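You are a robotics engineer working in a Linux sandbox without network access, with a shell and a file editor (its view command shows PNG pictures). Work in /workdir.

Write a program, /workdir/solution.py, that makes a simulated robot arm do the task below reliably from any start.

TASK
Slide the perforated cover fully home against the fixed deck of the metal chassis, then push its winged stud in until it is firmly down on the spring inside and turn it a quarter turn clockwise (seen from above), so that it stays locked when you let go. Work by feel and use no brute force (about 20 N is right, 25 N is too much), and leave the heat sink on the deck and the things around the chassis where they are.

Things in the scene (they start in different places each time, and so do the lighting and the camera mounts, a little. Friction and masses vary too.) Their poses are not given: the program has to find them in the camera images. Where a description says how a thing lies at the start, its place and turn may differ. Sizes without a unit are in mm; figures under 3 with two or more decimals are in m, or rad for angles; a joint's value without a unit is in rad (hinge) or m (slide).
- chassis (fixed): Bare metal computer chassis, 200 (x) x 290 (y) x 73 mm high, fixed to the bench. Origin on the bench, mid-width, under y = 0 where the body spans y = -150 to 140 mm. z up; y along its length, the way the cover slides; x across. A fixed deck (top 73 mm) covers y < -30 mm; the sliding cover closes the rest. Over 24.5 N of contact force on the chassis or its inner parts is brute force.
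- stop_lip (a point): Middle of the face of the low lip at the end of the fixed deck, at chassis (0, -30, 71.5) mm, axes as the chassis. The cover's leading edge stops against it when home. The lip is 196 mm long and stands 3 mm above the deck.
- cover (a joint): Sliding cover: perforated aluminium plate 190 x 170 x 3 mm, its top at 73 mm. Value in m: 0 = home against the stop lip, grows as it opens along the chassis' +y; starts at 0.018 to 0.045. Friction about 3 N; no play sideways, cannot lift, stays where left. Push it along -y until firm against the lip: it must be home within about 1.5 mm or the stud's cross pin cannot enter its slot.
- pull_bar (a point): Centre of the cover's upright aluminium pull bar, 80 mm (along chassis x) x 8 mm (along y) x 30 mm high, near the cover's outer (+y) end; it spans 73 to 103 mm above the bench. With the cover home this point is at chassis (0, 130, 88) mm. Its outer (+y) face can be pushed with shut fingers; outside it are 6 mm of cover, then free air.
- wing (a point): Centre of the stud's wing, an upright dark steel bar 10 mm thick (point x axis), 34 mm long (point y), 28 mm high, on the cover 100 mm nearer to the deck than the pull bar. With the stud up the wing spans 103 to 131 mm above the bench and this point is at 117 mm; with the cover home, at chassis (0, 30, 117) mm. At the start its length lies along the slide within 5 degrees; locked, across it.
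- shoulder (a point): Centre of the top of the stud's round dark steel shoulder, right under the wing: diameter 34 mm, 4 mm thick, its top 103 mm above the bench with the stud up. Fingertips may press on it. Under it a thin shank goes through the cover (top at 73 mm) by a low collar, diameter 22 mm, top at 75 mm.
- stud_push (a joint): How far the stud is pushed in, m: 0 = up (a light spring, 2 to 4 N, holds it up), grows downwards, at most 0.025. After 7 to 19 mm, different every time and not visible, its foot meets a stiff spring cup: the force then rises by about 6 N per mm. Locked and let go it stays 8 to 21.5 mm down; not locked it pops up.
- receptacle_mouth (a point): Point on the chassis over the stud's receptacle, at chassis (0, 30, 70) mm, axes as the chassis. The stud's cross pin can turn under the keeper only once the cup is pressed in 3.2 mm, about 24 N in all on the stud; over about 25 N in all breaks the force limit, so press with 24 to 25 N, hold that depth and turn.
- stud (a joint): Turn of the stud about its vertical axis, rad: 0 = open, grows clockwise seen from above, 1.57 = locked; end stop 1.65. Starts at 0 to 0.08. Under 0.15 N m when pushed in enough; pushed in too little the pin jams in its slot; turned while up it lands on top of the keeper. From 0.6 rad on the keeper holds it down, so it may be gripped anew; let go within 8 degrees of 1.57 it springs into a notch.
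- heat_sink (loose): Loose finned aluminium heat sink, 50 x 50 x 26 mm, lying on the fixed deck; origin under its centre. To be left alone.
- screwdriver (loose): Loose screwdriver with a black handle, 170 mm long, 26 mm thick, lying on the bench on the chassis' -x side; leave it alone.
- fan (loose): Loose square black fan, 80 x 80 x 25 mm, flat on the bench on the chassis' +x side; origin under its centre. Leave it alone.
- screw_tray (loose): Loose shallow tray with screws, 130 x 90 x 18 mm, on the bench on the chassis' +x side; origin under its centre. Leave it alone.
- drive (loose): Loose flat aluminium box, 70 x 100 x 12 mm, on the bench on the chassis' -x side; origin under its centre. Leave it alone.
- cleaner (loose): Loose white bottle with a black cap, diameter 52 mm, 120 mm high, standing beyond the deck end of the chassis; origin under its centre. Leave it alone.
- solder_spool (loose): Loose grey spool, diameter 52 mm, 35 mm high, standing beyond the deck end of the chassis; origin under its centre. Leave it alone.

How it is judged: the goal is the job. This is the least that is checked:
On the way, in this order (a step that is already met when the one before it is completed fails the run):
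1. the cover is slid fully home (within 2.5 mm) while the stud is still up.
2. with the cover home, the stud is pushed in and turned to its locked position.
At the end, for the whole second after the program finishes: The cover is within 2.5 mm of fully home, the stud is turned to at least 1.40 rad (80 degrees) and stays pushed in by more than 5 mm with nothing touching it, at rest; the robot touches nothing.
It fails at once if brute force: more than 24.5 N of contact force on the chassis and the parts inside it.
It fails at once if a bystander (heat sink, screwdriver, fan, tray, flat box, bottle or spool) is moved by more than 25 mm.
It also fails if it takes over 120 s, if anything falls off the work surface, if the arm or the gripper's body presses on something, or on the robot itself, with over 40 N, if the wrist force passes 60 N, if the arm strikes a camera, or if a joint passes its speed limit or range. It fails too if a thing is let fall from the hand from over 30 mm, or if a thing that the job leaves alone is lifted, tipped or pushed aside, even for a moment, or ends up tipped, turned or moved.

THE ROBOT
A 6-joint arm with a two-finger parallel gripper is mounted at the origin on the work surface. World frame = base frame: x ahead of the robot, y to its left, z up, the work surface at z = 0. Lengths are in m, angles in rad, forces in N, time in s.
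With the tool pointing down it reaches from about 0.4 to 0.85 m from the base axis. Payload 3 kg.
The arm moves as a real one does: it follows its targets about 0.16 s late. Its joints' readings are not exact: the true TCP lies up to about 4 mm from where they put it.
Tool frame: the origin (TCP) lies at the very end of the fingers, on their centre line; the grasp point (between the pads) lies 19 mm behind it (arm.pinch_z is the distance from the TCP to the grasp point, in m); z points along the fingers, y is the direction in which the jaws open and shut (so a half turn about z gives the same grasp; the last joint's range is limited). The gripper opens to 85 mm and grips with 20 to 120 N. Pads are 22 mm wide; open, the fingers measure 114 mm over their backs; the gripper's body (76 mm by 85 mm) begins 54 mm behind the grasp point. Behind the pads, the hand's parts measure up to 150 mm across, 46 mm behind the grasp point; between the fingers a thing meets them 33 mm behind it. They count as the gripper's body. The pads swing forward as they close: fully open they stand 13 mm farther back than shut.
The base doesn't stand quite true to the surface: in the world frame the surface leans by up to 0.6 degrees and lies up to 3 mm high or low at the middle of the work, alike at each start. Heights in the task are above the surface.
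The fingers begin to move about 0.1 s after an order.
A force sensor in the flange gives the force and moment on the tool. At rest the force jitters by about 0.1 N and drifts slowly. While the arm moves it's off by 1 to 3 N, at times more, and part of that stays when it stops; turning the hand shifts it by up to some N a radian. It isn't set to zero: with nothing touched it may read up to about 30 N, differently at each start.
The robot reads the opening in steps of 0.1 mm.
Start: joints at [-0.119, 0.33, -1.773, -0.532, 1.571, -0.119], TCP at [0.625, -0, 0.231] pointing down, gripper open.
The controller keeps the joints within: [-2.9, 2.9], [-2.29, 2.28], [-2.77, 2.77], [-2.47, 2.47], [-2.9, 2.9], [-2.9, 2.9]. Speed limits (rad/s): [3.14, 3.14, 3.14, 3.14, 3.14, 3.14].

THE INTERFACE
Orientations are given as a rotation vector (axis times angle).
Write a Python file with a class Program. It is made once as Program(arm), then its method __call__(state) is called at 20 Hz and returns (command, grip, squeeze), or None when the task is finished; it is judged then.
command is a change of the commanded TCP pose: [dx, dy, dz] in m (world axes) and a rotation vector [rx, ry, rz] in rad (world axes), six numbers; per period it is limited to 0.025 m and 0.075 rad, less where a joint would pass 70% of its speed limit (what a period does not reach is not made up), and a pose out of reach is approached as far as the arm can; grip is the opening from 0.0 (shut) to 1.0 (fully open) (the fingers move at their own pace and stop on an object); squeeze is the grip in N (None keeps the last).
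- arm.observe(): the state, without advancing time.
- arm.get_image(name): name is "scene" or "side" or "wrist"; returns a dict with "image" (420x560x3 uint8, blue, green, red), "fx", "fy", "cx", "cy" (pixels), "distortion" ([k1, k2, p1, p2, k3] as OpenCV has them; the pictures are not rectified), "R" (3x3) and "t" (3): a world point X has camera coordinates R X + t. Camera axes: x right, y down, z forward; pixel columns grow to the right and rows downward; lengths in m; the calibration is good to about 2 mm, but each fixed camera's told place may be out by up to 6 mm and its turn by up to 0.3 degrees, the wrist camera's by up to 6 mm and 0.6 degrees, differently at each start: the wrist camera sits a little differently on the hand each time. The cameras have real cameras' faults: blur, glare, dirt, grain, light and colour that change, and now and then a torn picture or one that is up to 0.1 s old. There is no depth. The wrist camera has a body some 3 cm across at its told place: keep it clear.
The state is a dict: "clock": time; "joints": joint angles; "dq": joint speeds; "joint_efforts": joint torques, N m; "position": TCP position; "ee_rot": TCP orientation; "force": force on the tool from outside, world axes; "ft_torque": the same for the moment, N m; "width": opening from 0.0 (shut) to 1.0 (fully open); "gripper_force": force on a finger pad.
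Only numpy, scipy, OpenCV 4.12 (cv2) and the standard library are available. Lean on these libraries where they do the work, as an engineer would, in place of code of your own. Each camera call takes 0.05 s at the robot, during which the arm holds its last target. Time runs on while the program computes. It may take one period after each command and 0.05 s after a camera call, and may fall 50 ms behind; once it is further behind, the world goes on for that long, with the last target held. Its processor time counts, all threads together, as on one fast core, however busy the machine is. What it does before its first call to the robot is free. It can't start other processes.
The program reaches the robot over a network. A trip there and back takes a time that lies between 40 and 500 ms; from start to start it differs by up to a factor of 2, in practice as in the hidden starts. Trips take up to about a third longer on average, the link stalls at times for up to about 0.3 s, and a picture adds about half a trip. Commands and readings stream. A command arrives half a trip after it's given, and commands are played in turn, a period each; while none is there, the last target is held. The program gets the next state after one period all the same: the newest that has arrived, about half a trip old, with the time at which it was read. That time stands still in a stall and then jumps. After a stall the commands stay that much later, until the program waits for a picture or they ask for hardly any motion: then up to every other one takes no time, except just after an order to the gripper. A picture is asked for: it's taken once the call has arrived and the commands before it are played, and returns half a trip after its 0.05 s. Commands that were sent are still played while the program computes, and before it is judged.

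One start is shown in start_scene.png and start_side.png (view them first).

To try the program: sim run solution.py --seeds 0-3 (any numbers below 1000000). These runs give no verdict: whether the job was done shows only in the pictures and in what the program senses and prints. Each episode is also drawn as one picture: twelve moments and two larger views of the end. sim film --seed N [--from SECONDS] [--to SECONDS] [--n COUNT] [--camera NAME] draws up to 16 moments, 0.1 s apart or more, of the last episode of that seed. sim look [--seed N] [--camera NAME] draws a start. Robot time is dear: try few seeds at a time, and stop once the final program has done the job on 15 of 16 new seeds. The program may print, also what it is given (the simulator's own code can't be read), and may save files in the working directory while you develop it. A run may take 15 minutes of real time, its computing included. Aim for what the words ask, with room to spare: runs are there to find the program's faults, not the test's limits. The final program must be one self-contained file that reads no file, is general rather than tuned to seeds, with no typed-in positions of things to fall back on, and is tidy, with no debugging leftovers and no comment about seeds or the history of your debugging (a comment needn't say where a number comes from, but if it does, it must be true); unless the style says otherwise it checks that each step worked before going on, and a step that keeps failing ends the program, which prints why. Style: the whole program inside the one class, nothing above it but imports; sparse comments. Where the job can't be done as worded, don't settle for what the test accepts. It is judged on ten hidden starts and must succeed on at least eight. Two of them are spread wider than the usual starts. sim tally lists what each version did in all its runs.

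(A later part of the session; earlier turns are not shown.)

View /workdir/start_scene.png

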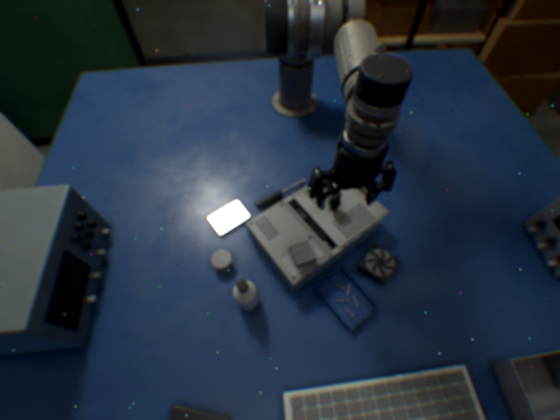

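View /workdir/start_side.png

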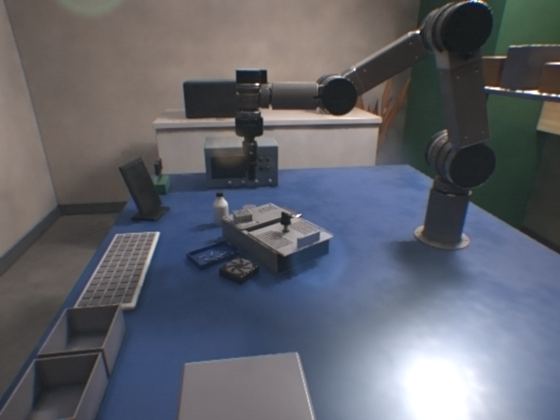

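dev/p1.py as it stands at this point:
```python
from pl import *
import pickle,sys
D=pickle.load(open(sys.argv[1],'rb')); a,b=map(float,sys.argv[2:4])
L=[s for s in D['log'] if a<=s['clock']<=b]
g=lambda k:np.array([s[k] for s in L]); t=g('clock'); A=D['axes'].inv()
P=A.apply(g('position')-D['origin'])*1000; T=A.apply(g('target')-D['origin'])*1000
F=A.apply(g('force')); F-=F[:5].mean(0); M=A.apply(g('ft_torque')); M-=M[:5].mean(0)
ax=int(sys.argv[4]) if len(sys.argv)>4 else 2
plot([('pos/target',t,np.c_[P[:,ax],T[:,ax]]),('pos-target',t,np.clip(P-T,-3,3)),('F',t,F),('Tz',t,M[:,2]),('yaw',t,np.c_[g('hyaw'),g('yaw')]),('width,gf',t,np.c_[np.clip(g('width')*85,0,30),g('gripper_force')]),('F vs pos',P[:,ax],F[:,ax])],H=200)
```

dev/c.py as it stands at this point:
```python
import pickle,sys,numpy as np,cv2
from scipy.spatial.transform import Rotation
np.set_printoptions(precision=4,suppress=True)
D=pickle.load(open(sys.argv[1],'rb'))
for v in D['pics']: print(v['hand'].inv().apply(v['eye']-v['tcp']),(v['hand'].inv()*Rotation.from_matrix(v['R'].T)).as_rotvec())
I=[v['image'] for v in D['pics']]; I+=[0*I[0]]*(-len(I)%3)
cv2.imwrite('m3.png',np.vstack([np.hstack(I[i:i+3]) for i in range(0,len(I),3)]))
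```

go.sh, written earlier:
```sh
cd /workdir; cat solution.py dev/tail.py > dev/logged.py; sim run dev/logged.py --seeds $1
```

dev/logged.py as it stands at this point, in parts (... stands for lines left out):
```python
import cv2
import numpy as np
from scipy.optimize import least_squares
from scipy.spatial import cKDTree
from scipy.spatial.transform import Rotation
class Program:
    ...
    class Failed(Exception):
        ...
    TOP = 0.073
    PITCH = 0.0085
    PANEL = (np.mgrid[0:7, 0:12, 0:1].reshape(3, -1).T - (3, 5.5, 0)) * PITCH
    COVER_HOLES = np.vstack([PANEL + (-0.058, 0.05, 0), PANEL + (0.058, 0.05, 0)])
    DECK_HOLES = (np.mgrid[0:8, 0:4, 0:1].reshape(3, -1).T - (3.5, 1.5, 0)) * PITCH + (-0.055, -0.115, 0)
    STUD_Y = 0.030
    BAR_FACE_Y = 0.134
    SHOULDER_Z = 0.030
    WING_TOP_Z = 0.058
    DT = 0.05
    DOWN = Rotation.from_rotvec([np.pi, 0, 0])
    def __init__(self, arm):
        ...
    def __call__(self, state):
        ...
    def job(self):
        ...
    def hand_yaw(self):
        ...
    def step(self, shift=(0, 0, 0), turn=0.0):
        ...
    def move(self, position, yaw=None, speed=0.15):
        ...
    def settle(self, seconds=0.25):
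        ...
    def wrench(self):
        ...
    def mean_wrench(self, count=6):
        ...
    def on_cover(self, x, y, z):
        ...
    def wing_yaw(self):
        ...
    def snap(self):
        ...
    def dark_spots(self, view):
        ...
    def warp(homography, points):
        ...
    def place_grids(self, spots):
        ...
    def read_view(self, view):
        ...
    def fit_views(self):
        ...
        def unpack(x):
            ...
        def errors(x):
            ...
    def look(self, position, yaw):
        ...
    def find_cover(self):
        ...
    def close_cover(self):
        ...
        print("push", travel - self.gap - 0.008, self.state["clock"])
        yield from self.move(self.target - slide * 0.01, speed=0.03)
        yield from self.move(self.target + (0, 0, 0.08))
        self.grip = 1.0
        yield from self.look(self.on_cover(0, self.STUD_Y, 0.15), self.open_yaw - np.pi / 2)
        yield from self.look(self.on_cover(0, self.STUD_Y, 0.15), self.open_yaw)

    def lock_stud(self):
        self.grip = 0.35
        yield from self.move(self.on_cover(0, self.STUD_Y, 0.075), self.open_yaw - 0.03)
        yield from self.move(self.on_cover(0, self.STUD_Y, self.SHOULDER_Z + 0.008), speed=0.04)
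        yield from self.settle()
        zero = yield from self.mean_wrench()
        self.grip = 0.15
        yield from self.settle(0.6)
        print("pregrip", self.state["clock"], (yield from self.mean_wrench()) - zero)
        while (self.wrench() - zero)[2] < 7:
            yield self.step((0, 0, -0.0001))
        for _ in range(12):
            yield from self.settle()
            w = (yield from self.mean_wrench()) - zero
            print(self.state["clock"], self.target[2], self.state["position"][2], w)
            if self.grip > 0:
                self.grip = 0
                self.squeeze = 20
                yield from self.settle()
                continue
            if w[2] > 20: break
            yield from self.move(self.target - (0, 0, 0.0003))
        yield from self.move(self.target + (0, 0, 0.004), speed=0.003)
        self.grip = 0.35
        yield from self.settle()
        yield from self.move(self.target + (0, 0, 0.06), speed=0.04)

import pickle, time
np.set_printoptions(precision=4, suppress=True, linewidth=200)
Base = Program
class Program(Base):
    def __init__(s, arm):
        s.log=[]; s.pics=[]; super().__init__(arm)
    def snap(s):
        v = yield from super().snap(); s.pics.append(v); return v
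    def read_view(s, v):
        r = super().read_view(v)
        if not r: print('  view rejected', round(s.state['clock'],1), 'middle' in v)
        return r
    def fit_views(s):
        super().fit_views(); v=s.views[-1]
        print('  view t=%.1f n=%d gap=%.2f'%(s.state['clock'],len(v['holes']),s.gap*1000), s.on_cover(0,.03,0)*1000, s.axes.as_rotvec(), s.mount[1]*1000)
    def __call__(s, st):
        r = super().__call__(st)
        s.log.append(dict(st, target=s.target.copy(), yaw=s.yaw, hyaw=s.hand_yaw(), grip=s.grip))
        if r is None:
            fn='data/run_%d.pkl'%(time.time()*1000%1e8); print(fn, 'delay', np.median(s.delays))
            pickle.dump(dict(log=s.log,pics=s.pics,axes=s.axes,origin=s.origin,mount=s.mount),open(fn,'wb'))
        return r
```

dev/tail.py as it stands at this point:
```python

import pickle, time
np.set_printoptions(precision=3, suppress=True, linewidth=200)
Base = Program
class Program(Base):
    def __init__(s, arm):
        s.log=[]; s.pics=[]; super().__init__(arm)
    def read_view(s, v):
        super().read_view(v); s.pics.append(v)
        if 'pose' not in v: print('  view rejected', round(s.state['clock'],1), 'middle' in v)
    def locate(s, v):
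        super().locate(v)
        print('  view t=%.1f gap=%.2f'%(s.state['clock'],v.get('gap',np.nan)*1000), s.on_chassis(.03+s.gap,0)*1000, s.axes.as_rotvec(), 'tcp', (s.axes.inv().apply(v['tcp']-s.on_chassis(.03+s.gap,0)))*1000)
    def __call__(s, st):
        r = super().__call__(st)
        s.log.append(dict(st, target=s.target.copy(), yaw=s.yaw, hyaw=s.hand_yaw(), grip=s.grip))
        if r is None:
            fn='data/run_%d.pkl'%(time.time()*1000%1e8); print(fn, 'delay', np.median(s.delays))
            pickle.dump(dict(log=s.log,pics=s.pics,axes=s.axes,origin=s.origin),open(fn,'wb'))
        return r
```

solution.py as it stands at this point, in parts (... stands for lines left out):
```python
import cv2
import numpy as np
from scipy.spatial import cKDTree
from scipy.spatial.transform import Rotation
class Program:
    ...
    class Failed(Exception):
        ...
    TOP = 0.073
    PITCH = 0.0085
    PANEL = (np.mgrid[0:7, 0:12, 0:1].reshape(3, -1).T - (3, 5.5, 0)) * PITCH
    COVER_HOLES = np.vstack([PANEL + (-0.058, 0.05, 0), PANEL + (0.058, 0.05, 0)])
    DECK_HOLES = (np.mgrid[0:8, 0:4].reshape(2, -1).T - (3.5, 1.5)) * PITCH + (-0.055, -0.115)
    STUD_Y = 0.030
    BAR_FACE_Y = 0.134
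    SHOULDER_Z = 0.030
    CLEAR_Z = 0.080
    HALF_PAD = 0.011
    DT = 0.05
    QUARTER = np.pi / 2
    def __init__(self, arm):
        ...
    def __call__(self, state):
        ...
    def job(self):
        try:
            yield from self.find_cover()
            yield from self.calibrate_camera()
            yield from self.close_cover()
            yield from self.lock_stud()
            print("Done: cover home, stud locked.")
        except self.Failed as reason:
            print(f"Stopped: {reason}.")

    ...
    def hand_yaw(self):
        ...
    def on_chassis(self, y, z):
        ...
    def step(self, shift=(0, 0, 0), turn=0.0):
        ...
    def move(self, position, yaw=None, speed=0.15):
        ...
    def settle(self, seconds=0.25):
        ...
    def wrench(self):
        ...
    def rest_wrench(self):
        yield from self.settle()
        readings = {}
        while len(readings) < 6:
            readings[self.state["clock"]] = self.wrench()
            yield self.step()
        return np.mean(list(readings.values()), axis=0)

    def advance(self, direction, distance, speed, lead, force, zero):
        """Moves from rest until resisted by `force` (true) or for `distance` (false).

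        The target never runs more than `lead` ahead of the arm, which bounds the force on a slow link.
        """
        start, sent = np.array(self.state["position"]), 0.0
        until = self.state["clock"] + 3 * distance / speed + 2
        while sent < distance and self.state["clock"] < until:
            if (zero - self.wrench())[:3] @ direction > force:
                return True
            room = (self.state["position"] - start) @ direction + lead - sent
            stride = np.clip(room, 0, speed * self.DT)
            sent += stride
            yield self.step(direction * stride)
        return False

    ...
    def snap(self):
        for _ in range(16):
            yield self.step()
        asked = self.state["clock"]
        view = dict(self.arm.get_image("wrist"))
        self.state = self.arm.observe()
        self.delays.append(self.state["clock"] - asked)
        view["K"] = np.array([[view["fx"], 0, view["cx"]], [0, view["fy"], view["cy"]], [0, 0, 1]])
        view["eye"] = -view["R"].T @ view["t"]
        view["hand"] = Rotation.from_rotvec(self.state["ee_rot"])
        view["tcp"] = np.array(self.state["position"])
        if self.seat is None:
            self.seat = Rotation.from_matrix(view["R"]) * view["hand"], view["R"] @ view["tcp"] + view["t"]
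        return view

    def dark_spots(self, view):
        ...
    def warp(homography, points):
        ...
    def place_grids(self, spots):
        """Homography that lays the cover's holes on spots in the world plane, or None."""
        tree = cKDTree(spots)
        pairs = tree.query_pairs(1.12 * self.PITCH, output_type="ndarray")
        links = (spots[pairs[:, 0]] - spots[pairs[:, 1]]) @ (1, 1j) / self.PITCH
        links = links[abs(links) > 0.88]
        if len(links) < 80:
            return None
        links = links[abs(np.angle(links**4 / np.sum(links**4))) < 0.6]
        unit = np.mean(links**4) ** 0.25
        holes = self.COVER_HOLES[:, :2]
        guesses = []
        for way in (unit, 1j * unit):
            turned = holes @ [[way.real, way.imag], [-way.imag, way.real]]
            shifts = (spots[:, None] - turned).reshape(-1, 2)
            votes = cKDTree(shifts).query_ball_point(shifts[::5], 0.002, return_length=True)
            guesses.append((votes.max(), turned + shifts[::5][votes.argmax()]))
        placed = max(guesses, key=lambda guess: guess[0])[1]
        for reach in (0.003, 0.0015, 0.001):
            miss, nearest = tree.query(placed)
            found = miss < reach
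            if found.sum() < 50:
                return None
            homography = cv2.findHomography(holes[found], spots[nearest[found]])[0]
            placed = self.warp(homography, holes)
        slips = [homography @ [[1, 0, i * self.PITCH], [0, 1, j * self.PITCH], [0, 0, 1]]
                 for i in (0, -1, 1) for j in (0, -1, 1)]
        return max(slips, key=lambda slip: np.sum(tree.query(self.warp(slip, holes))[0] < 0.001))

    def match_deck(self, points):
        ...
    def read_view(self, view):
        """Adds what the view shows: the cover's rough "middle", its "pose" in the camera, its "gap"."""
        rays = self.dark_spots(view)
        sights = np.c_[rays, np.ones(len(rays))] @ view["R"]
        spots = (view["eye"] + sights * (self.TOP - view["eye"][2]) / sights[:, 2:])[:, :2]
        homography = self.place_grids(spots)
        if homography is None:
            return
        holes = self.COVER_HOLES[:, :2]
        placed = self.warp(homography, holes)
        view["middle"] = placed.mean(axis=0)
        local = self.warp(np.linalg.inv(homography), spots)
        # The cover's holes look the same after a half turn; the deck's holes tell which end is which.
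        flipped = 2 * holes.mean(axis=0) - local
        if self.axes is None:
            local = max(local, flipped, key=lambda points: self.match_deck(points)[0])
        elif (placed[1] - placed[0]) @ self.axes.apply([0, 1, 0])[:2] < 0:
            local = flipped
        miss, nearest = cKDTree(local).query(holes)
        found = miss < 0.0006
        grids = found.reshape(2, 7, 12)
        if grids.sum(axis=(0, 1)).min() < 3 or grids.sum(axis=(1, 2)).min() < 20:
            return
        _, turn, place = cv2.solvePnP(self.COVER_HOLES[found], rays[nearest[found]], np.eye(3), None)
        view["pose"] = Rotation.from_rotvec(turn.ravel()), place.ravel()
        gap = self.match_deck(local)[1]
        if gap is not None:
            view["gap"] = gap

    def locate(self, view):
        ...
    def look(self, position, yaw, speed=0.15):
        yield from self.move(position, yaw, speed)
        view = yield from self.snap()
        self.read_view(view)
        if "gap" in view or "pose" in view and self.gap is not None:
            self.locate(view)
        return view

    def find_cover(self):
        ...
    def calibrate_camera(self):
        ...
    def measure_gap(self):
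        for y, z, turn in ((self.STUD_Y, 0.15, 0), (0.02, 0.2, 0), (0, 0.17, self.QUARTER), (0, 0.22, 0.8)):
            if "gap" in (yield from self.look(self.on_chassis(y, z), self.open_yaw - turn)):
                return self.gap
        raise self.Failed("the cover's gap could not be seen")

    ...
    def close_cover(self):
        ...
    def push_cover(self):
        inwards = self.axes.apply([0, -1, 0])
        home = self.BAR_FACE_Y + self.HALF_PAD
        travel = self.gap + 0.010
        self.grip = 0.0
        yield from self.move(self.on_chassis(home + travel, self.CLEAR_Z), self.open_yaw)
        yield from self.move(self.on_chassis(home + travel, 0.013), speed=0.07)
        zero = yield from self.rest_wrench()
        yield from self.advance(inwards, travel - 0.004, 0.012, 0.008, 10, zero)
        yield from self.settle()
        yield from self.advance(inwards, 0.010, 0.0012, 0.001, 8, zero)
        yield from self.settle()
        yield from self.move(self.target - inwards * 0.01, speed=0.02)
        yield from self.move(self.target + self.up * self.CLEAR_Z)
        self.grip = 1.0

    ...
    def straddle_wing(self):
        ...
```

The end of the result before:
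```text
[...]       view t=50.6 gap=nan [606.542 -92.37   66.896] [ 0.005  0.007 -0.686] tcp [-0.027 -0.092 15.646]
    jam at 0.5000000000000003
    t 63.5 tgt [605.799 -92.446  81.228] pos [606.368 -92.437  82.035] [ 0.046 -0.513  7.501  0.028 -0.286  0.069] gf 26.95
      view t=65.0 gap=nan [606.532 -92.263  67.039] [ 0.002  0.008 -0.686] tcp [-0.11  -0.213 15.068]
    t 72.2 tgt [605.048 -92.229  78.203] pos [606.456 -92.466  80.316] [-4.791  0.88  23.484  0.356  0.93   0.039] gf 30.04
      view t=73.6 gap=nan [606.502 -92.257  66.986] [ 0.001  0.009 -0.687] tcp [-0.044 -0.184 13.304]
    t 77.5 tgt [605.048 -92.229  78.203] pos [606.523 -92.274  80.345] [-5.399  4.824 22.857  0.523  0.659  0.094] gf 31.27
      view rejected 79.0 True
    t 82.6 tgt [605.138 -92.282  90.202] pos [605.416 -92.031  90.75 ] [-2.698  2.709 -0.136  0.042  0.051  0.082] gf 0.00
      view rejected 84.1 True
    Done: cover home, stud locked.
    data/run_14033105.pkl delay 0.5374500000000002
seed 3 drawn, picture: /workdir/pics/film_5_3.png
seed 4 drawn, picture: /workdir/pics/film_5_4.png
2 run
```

```bash
cd /workdir; python3 dev/p1.py data/run_14030679.pkl 37 83; cp m.png m2.png; python3 dev/p1.py data/run_14033105.pkl 38 84; python3 dev/c.py data/run_14033105.pkl >/dev/null
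```

View /workdir/m2.png

View /workdir/m.png

View /workdir/m3.png

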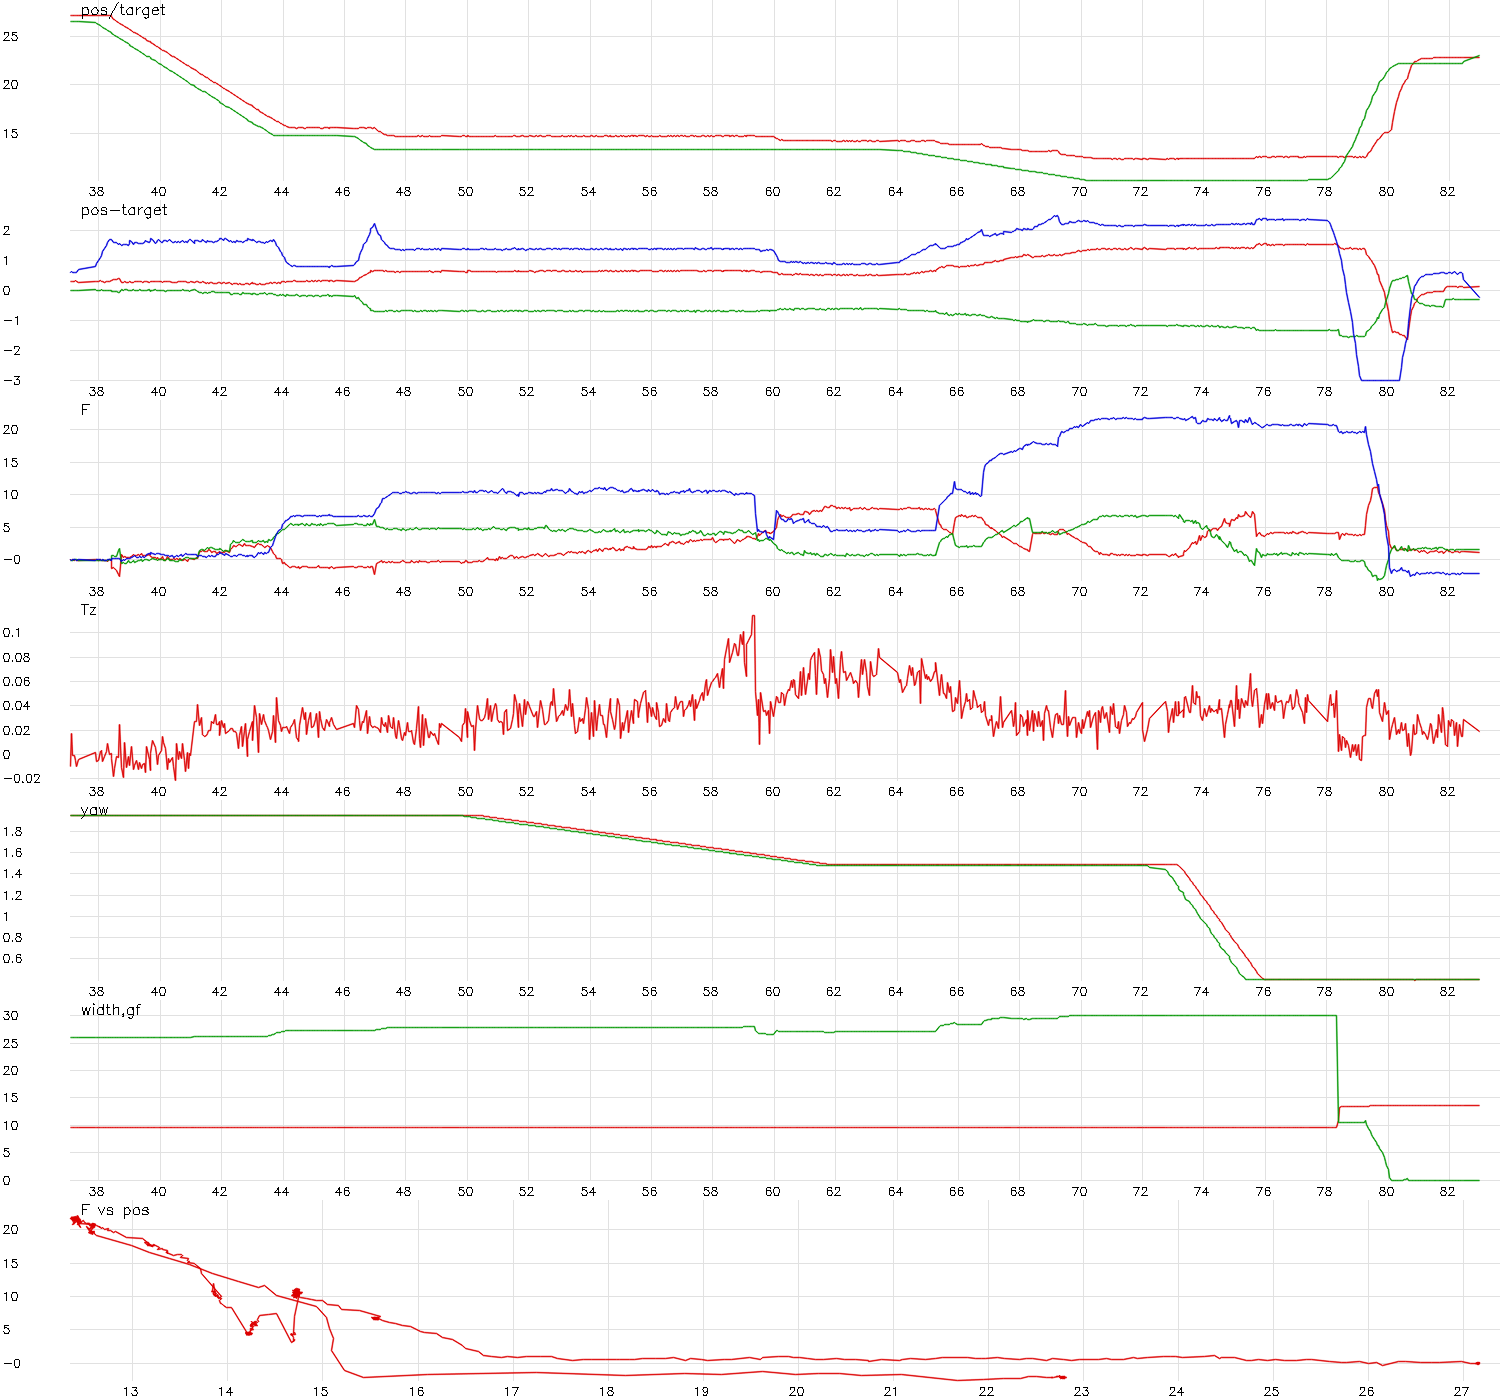

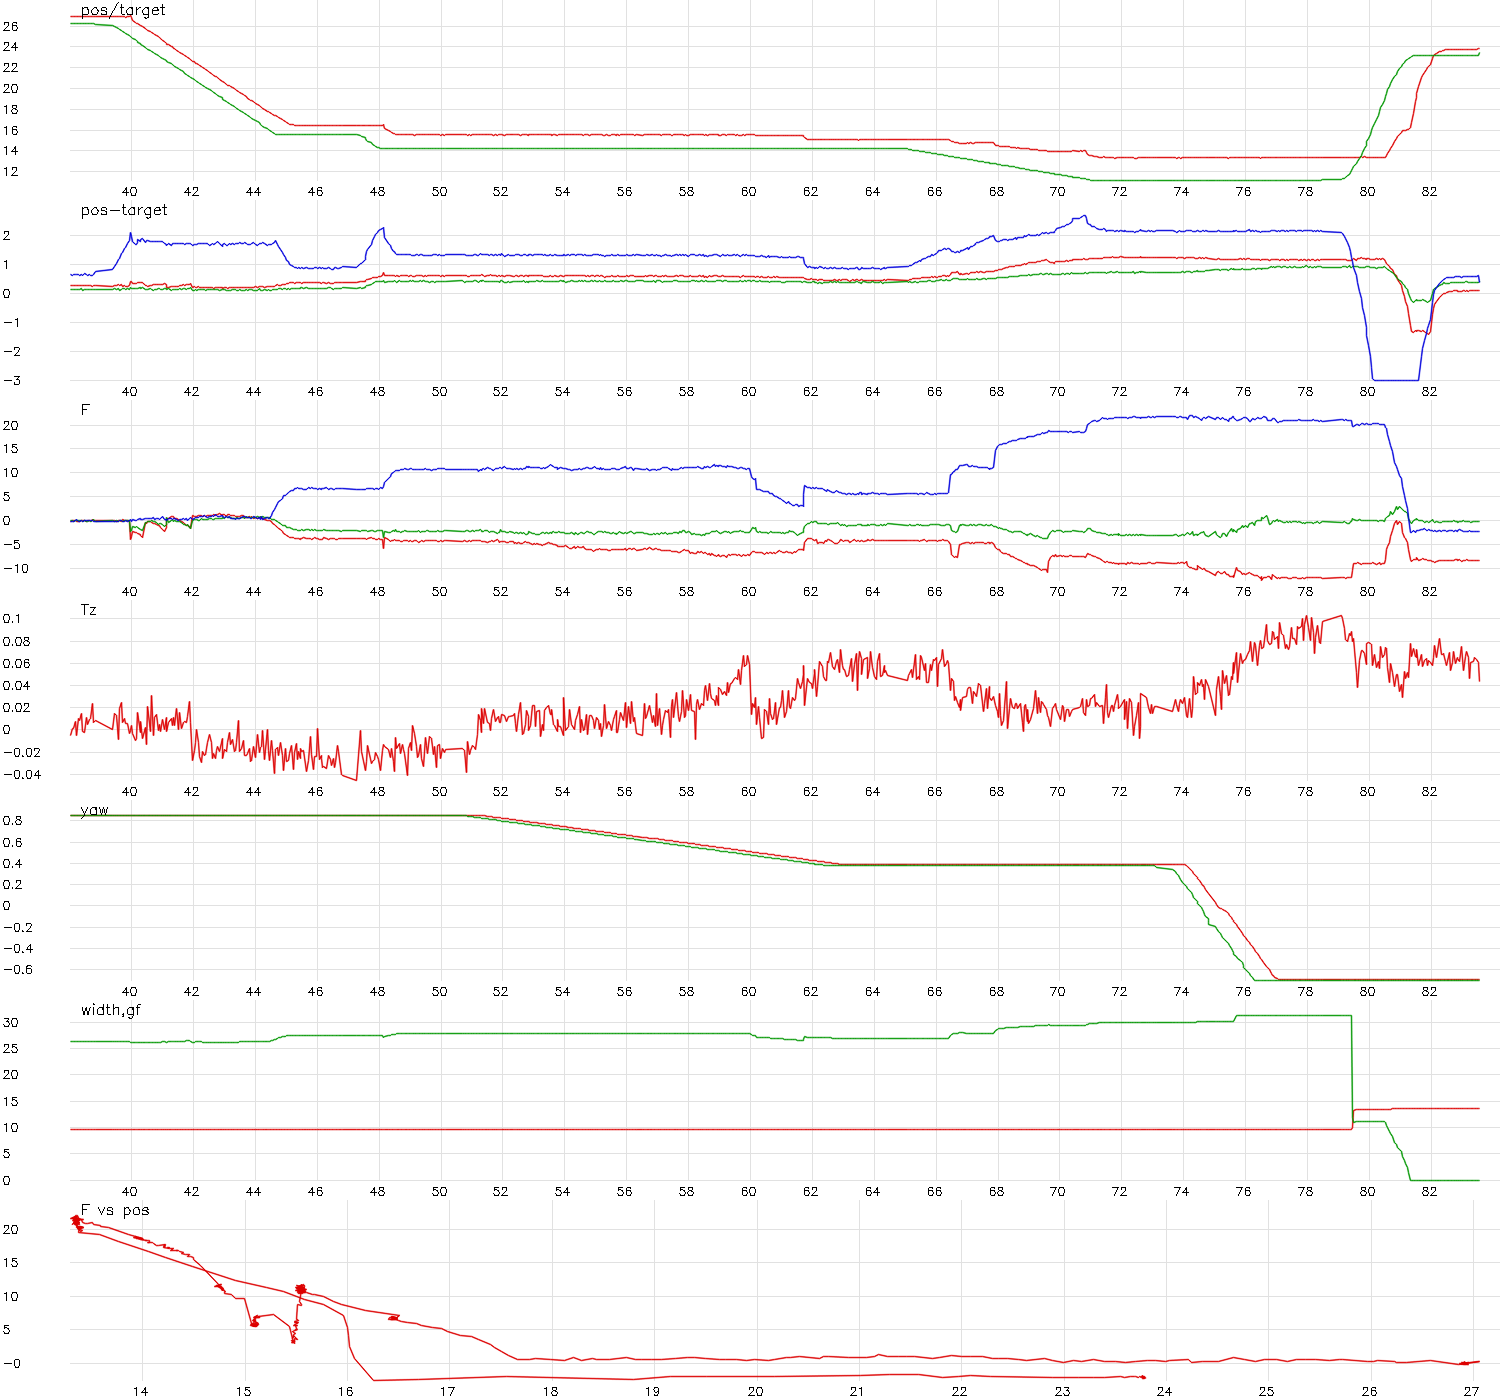

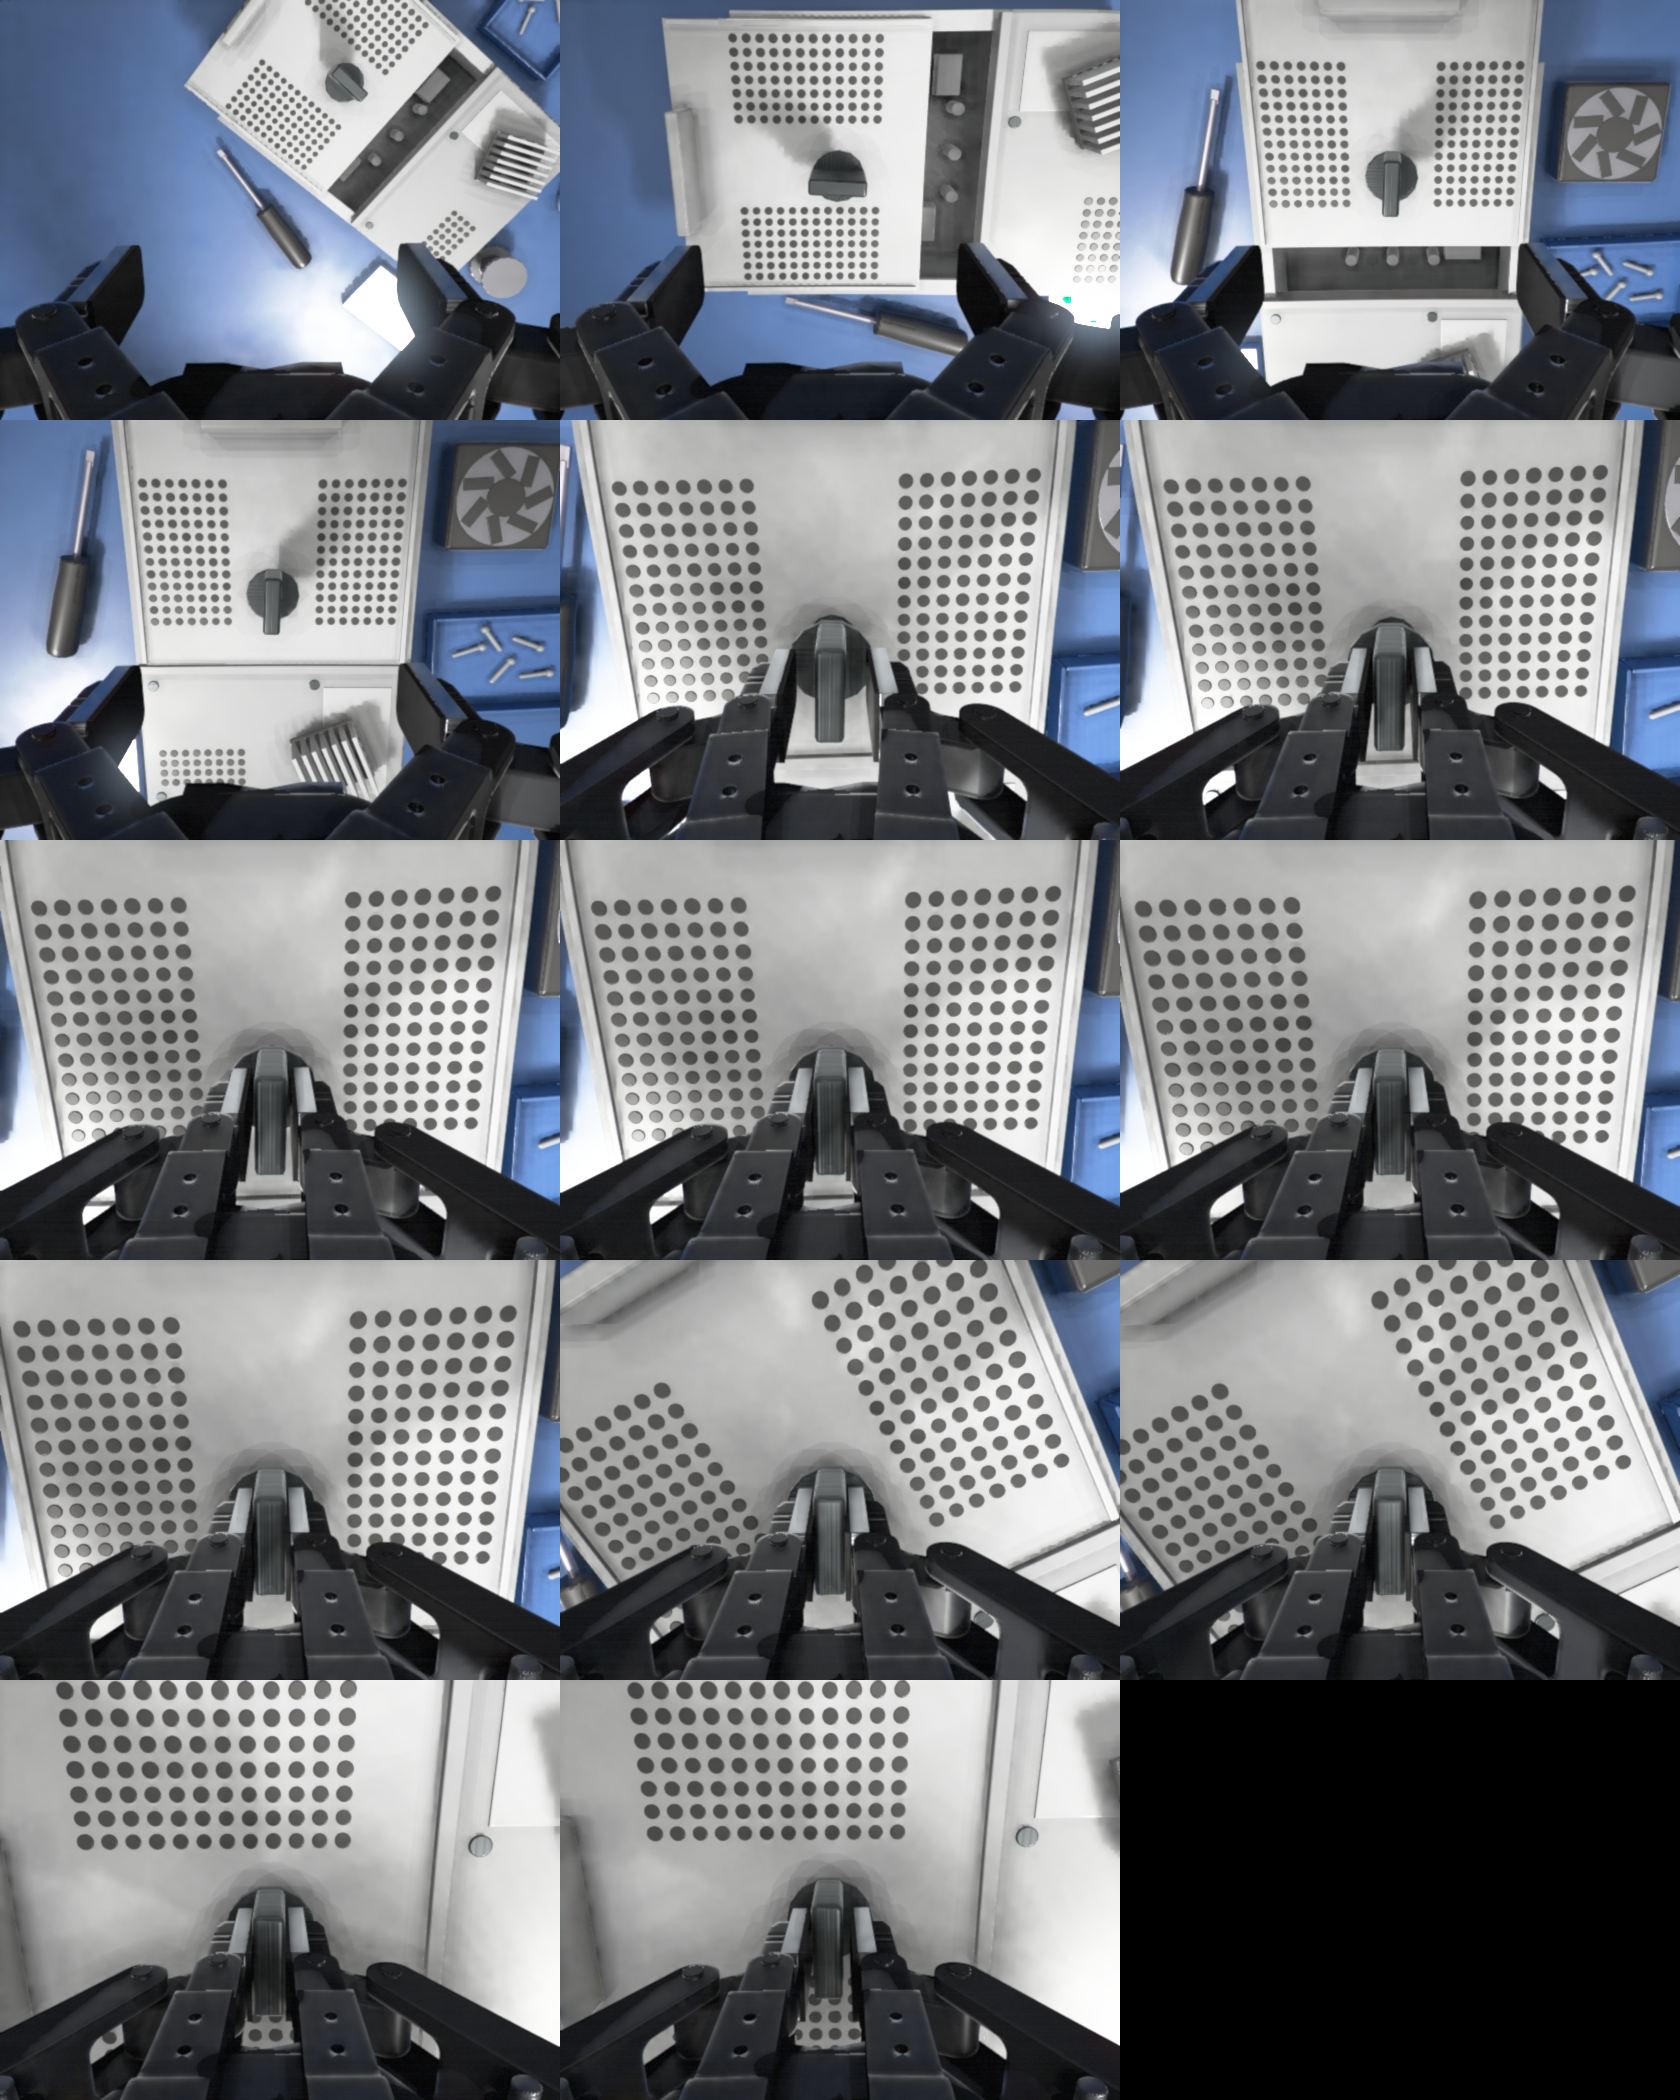

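```bash
cd /workdir; python3 - <<'E'
s=open('solution.py').read()
def rep(a,b):
    global s
    assert s.count(a)==1,a
    s=s.replace(a,b)
def between(a,b,new):
    global s
    i=s.index(a); j=s.index(b,i) if b else len(s)
    s=s[:i]+new+s[j:]
rep('''    DT = 0.05
''','''    PRESS_FORCES = (21.5, 23.0)  # N, first and second try
    PRESS_RATE = 3900.0  # N per m of commanded depth: cup and arm in series
    SIDE_RATE = 12000.0  # N per m of commanded sideways shift

    DT = 0.05
''')
rep('''            print("Done: cover home, stud locked.")
        except self.Failed as reason:
            print(f"Stopped: {reason}.")
''','''            yield from self.withdraw()
            if (yield from self.measure_gap()) > 0.002:
                raise self.Failed("the cover slid open while the stud was locked")
            print("Done: cover home, stud locked.")
        except self.Failed as reason:
            print(f"Stopped: {reason}.")
            if self.origin is not None:
                yield from self.withdraw()
''')
between('    def advance','    # Vision','''    def resisted(self, direction, force, zero):
        return lambda: (zero - self.wrench())[:3] @ direction > force

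    def pads_touch(self):
        return self.state["gripper_force"] > 0.25

    def advance(self, direction, distance, speed, lead, felt):
        """Moves from rest until felt() (true) or for `distance` (false).

        It slows to a creep once the target is `lead` ahead of the arm, which limits overshoot on a slow link.
        """
        start, sent = np.array(self.state["position"]), 0.0
        while sent < distance and not felt():
            room = (self.state["position"] - start) @ direction + lead - sent
            stride = np.clip(room, 0.2 * speed * self.DT, speed * self.DT)
            sent += stride
            yield self.step(direction * stride)
        return felt()

    def withdraw(self):
        self.grip = max(self.grip, 0.3)
        yield from self.settle(0.0)
        rise = (self.on_chassis(0, self.CLEAR_Z) - self.target) @ self.up
        yield from self.move(self.target + self.up * max(rise, 0.0), speed=0.05)
        self.grip = 1.0

''')
rep('''        for _ in range(16):
            yield self.step()
        asked''','''        asked''')
rep('''        yield from self.move(position, yaw, speed)
        view = yield from self.snap()
        self.read_view(view)
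''','''        """Moves, comes to rest and takes pictures until two in a row agree."""
        yield from self.move(position, yaw, speed)
        for _ in range(12):
            yield self.step()
        places = []
        for _ in range(4):
            view = self.snap()
            self.read_view(view)
            places.append(view["pose"][1] if "pose" in view else np.zeros(3))
            if len(places) > 1 and np.linalg.norm(places[-1] - places[-2]) < 0.001:
                break
''')
rep('''            placed = self.warp(homography, holes)
        slips''','''            if homography is None:
                return None
            placed = self.warp(homography, holes)
        slips''')
rep('((self.STUD_Y, 0.15, 0), (0.02, 0.2, 0), (0, 0.17, self.QUARTER), (0, 0.22, 0.8))','((0.01, 0.17, 0), (0, 0.19, self.QUARTER), (0, 0.24, 0.8), (-0.01, 0.24, 0))')
rep('home + travel, 0.013','home + travel, 0.015')
rep('travel - 0.004, 0.012, 0.008, 10, zero)','travel - 0.004, 0.012, 0.008, self.resisted(inwards, 10, zero))')
rep('0.010, 0.0012, 0.001, 8, zero)','0.010, 0.0012, 0.001, self.resisted(inwards, 8, zero))')
between('    # Stud',None,'''    # Stud

    def lock_stud(self):
        for force in self.PRESS_FORCES:
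            yield from self.straddle_wing()
            start_yaw = self.yaw
            zero = yield from self.rest_wrench()
            shoulder = yield from self.take_wing()
            if not (yield from self.press_stud(force, zero, shoulder)):
                fault = "the stud did not come down firmly on its spring"
            elif not (yield from self.turn_stud(zero)):
                fault = "the stud jams when turned"
            elif not (yield from self.stays_down(shoulder)):
                fault = "the stud pops up when let go"
            else:
                return
            self.grip = 0.0
            yield from self.settle()
            yield from self.move(self.target, start_yaw)
            yield from self.withdraw()
        raise self.Failed(fault)

    def straddle_wing(self):
        """Centres the loose fingers on the wing, above the shoulder."""
        self.grip = 0.3
        yaw = self.open_yaw - 0.03
        yield from self.move(self.on_chassis(self.STUD_Y + self.gap, self.CLEAR_Z), yaw, speed=0.1)
        yield from self.look(self.on_chassis(self.STUD_Y + self.gap, self.SHOULDER_Z + 0.014), yaw, speed=0.04)
        miss = self.on_chassis(self.STUD_Y + self.gap, self.SHOULDER_Z + 0.009) - self.state["position"]
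        yield from self.move(self.target + miss, speed=0.01)
        self.grip = 0.19

    def take_wing(self):
        """Sets the fingertips on the shoulder and grips; returns where they met it."""
        if not (yield from self.advance(-self.up, 0.022, 0.004, 0.003, self.pads_touch)):
            raise self.Failed("the stud's shoulder was not felt")
        shoulder = np.array(self.state["position"])
        self.grip = 0.0
        yield from self.settle(0.5)
        if not self.holds_wing():
            raise self.Failed("the wing is not between the fingers")
        return shoulder

    def holds_wing(self):
        return 0.008 < self.state["width"] * 0.085 < 0.012

    def press_stud(self, force, zero, shoulder):
        """Nears the force from below in steps read at rest: joint friction allows no fine way back."""
        yield from self.advance(-self.up, 0.022, 0.002, 0.0015, self.resisted(-self.up, 5.5, zero))
        outwards = np.array([np.cos(self.state["joints"][0]), np.sin(self.state["joints"][0]), 0])
        while True:
            load = ((yield from self.rest_wrench()) - zero)[:3]
            missing = force - load @ self.up
            if missing < 1.3:
                return True
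            if (shoulder - self.target) @ self.up > 0.028:
                return False
            depth = max(missing / np.ceil(missing / 5) / self.PRESS_RATE, 0.0005)
            # Under load the arm flexes outwards; draw it in and give way to the side force.
            aside = np.r_[load[:2], 0] / self.SIDE_RATE - 0.25 * depth * outwards
            yield from self.move(self.target - self.up * depth + aside, speed=0.002)

    def turn_stud(self, zero):
        while (turned := self.open_yaw - self.yaw) < self.QUARTER:
            if (self.wrench() - zero)[3:] @ self.up > 0.3:
                return False
            yield self.step(turn=-(0.25 if turned < 0.6 or turned > 1.45 else 0.4) * self.DT)
        yield from self.settle()
        return self.holds_wing()

    def stays_down(self, shoulder):
        """Loosens the grip and rises most of the way; a stud that is not locked follows the fingertips."""
        self.grip = 0.16
        rise = (shoulder - self.target) @ self.up - 0.0035
        yield from self.move(self.target + self.up * rise, speed=0.005)
        yield from self.settle(0.5)
        self.grip = 0.19
        yield from self.settle()
        return not self.pads_touch()
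''')
open('solution.py','w').write(s)
t=open('dev/tail.py').read()
t=t.replace("        print('  view t=","        if 'gap' in v: print('  gap %.2f'%(v['gap']*1000),end='')\n        if 0: print('  view t=")
t+='''    def rest_wrench(s):
        w = yield from super().rest_wrench()
        if s.grip==0.19: s.z=w; print()
        elif hasattr(s,'z'): print('  t=%.1f'%s.state['clock'],(w-s.z)[:3].round(1),'depth %.2f'%((s.sh-s.state['position'])@s.up*1000))
        else: s.pz=w; s.pi=len(s.log)
        return w
    def push_cover(s):
        yield from super().push_cover()
        print('  push peak %.1f'%max(np.linalg.norm(l['force']-s.pz[:3]) for l in s.log[s.pi:]),end='')
    def take_wing(s):
        s.sh = yield from super().take_wing()
        print('  shoulder at',s.axes.inv().apply(s.sh-s.on_chassis(.03+s.gap,.03))*1000)
        return s.sh
    def turn_stud(s,z):
        i=len(s.log); r = yield from super().turn_stud(z)
        W=np.array([np.r_[l['force'],l['ft_torque']]-z for l in s.log[i:]])
        print('  turn',r,'Fz %.1f..%.1f Tz %.3f'%(W[:,2].min(),W[:,2].max(),W[:,5].max())); return r
'''
open('dev/tail.py','w').write(t)
E
bash dev/go.sh 0-1; bash dev/go.sh 5-6
```

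```text
seed 0: ran (119.91 s, 0.42 s of it while the program computed)
  peaks (forces smoothed over 0.04 s; joint_speed as a share of its limit): {'wrist_N': 24.79, 'joint_speed': 0.4}
  printed:
      gap 32.51  gap 31.71  gap 32.60  gap 32.60  push peak 18.3  gap 0.03
      shoulder at [-0.067  0.324 -1.067]
      t=45.3 [-7.5  5.7  9.6] depth 18.17
      t=47.4 [-3.2  5.2 10.7] depth 18.56
      t=49.2 [-1.4  5.1 13.3] depth 19.00
      t=51.2 [-0.7  5.4 16.1] depth 19.65
      t=52.9 [-0.8  5.2 17.6] depth 20.08
      t=54.8 [-0.9  5.3 21.5] depth 20.69
      turn True Fz 19.4..21.6 Tz 0.071
    
      shoulder at [ 0.013  0.327 -0.934]
      t=90.1 [-7.1  5.4  9.9] depth 18.34
      t=92.1 [-3.4  4.7 11.8] depth 18.77
      t=94.1 [-1.7  4.4 13.8] depth 19.26
      t=96.1 [-1.5  4.  17.1] depth 19.98
      t=97.8 [-0.5  3.7 19.5] depth 20.41
      t=99.6 [-0.9  4.1 22.5] depth 21.02
      turn True Fz 20.1..23.0 Tz 0.092
      gap 2.12Stopped: the cover slid open while the stud was locked.
    data/run_14914346.pkl delay 0.59585
seed 1: stopped at 120.01 s: out of time (120.01 s, 0.42 s of it while the program computed)
  peaks (forces smoothed over 0.04 s; joint_speed as a share of its limit): {'wrist_N': 25.02, 'joint_speed': 0.4}
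  printed:
      gap 32.51  gap 32.52  gap 32.49  gap 32.49  push peak 12.6  gap -0.23
      shoulder at [ 0.037  0.569 -0.147]
      t=47.5 [-6.4  5.8  9.9] depth 17.40
      t=49.5 [-3.5  6.4  9.8] depth 17.36
      t=51.5 [-2.9  6.4 14.9] depth 18.32
      t=53.4 [-4.   6.7 17.1] depth 18.79
      t=55.4 [-5.3  6.4 19.2] depth 19.40
      t=57.3 [ 0.   7.7 19.4] depth 19.51
      t=59.1 [-2.3  7.6 22.4] depth 20.11
      turn True Fz 21.0..23.0 Tz 0.038
    
      shoulder at [ 0.037 -0.021 -0.073]
      t=93.2 [ 0.6 -1.9  5.4] depth 15.43
      t=95.1 [ 1.1 -1.6  7.3] depth 16.28
      t=97.0 [-0.2 -2.3  9.8] depth 16.97
      t=98.9 [ 0.  -2.4 13. ] depth 17.66
      t=100.8 [ 0.2 -1.9 15.2] depth 18.21
      t=102.6 [-0.7 -1.7 18. ] depth 18.85
      t=104.3 [ 0.1 -1.7 17.1] depth 18.81
      t=106.1 [-3.8 -2.4 21.4] depth 19.65
      t=107.8 [ 2.4 -1.  20.6] depth 19.76
      t=109.4 [-0.3 -1.6 24.4] depth 20.31
      turn True Fz 23.5..25.5 Tz 0.030
seed 0 drawn, picture: /workdir/pics/film_7_0.png
seed 1 drawn, picture: /workdir/pics/film_7_1.png
2 run
seed 5: ran (66.82 s, 0.68 s of it while the program computed)
  peaks (forces smoothed over 0.04 s; joint_speed as a share of its limit): {'wrist_N': 21.55, 'joint_speed': 0.4}
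  printed:
      gap 19.10  gap 19.26  push peak 12.9  gap -0.20
      shoulder at [0.071 0.415 3.355]
      t=41.0 [-6.5  6.5 10.5] depth 16.35
      t=42.9 [-1.7  5.7 11.8] depth 16.68
      t=44.9 [-1.2  5.2 15. ] depth 17.46
      t=46.7 [-0.7  5.2 17.4] depth 17.97
      t=48.6 [-0.5  5.9 20.8] depth 18.65
      turn True Fz 19.7..21.6 Tz 0.063
      gap -0.09Done: cover home, stud locked.
    data/run_14991861.pkl delay 0.5375000000000001
seed 6: ran (71.34 s, 1.13 s of it while the program computed)
  peaks (forces smoothed over 0.04 s; joint_speed as a share of its limit): {'wrist_N': 22.02, 'joint_speed': 0.4}
  printed:
      gap 29.73  gap 29.56  gap 29.26  gap 29.26  push peak 11.4  gap -0.08
      shoulder at [ 0.082  0.776 -3.321]
      t=45.3 [0.9 7.3 9.1] depth 16.67
      t=47.3 [ 0.7  7.4 12.3] depth 17.38
      t=49.1 [-0.3  8.1 16. ] depth 18.15
      t=50.9 [-0.1  8.1 17.8] depth 18.57
      t=52.8 [ 0.2  8.1 20.4] depth 19.17
      turn True Fz 19.8..21.9 Tz 0.050
      gap 0.04Done: cover home, stud locked.
    data/run_14998182.pkl delay 0.5874999999999946
seed 5 drawn, picture: /workdir/pics/film_9_5.png
seed 6 drawn, picture: /workdir/pics/film_9_6.png
2 run
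```

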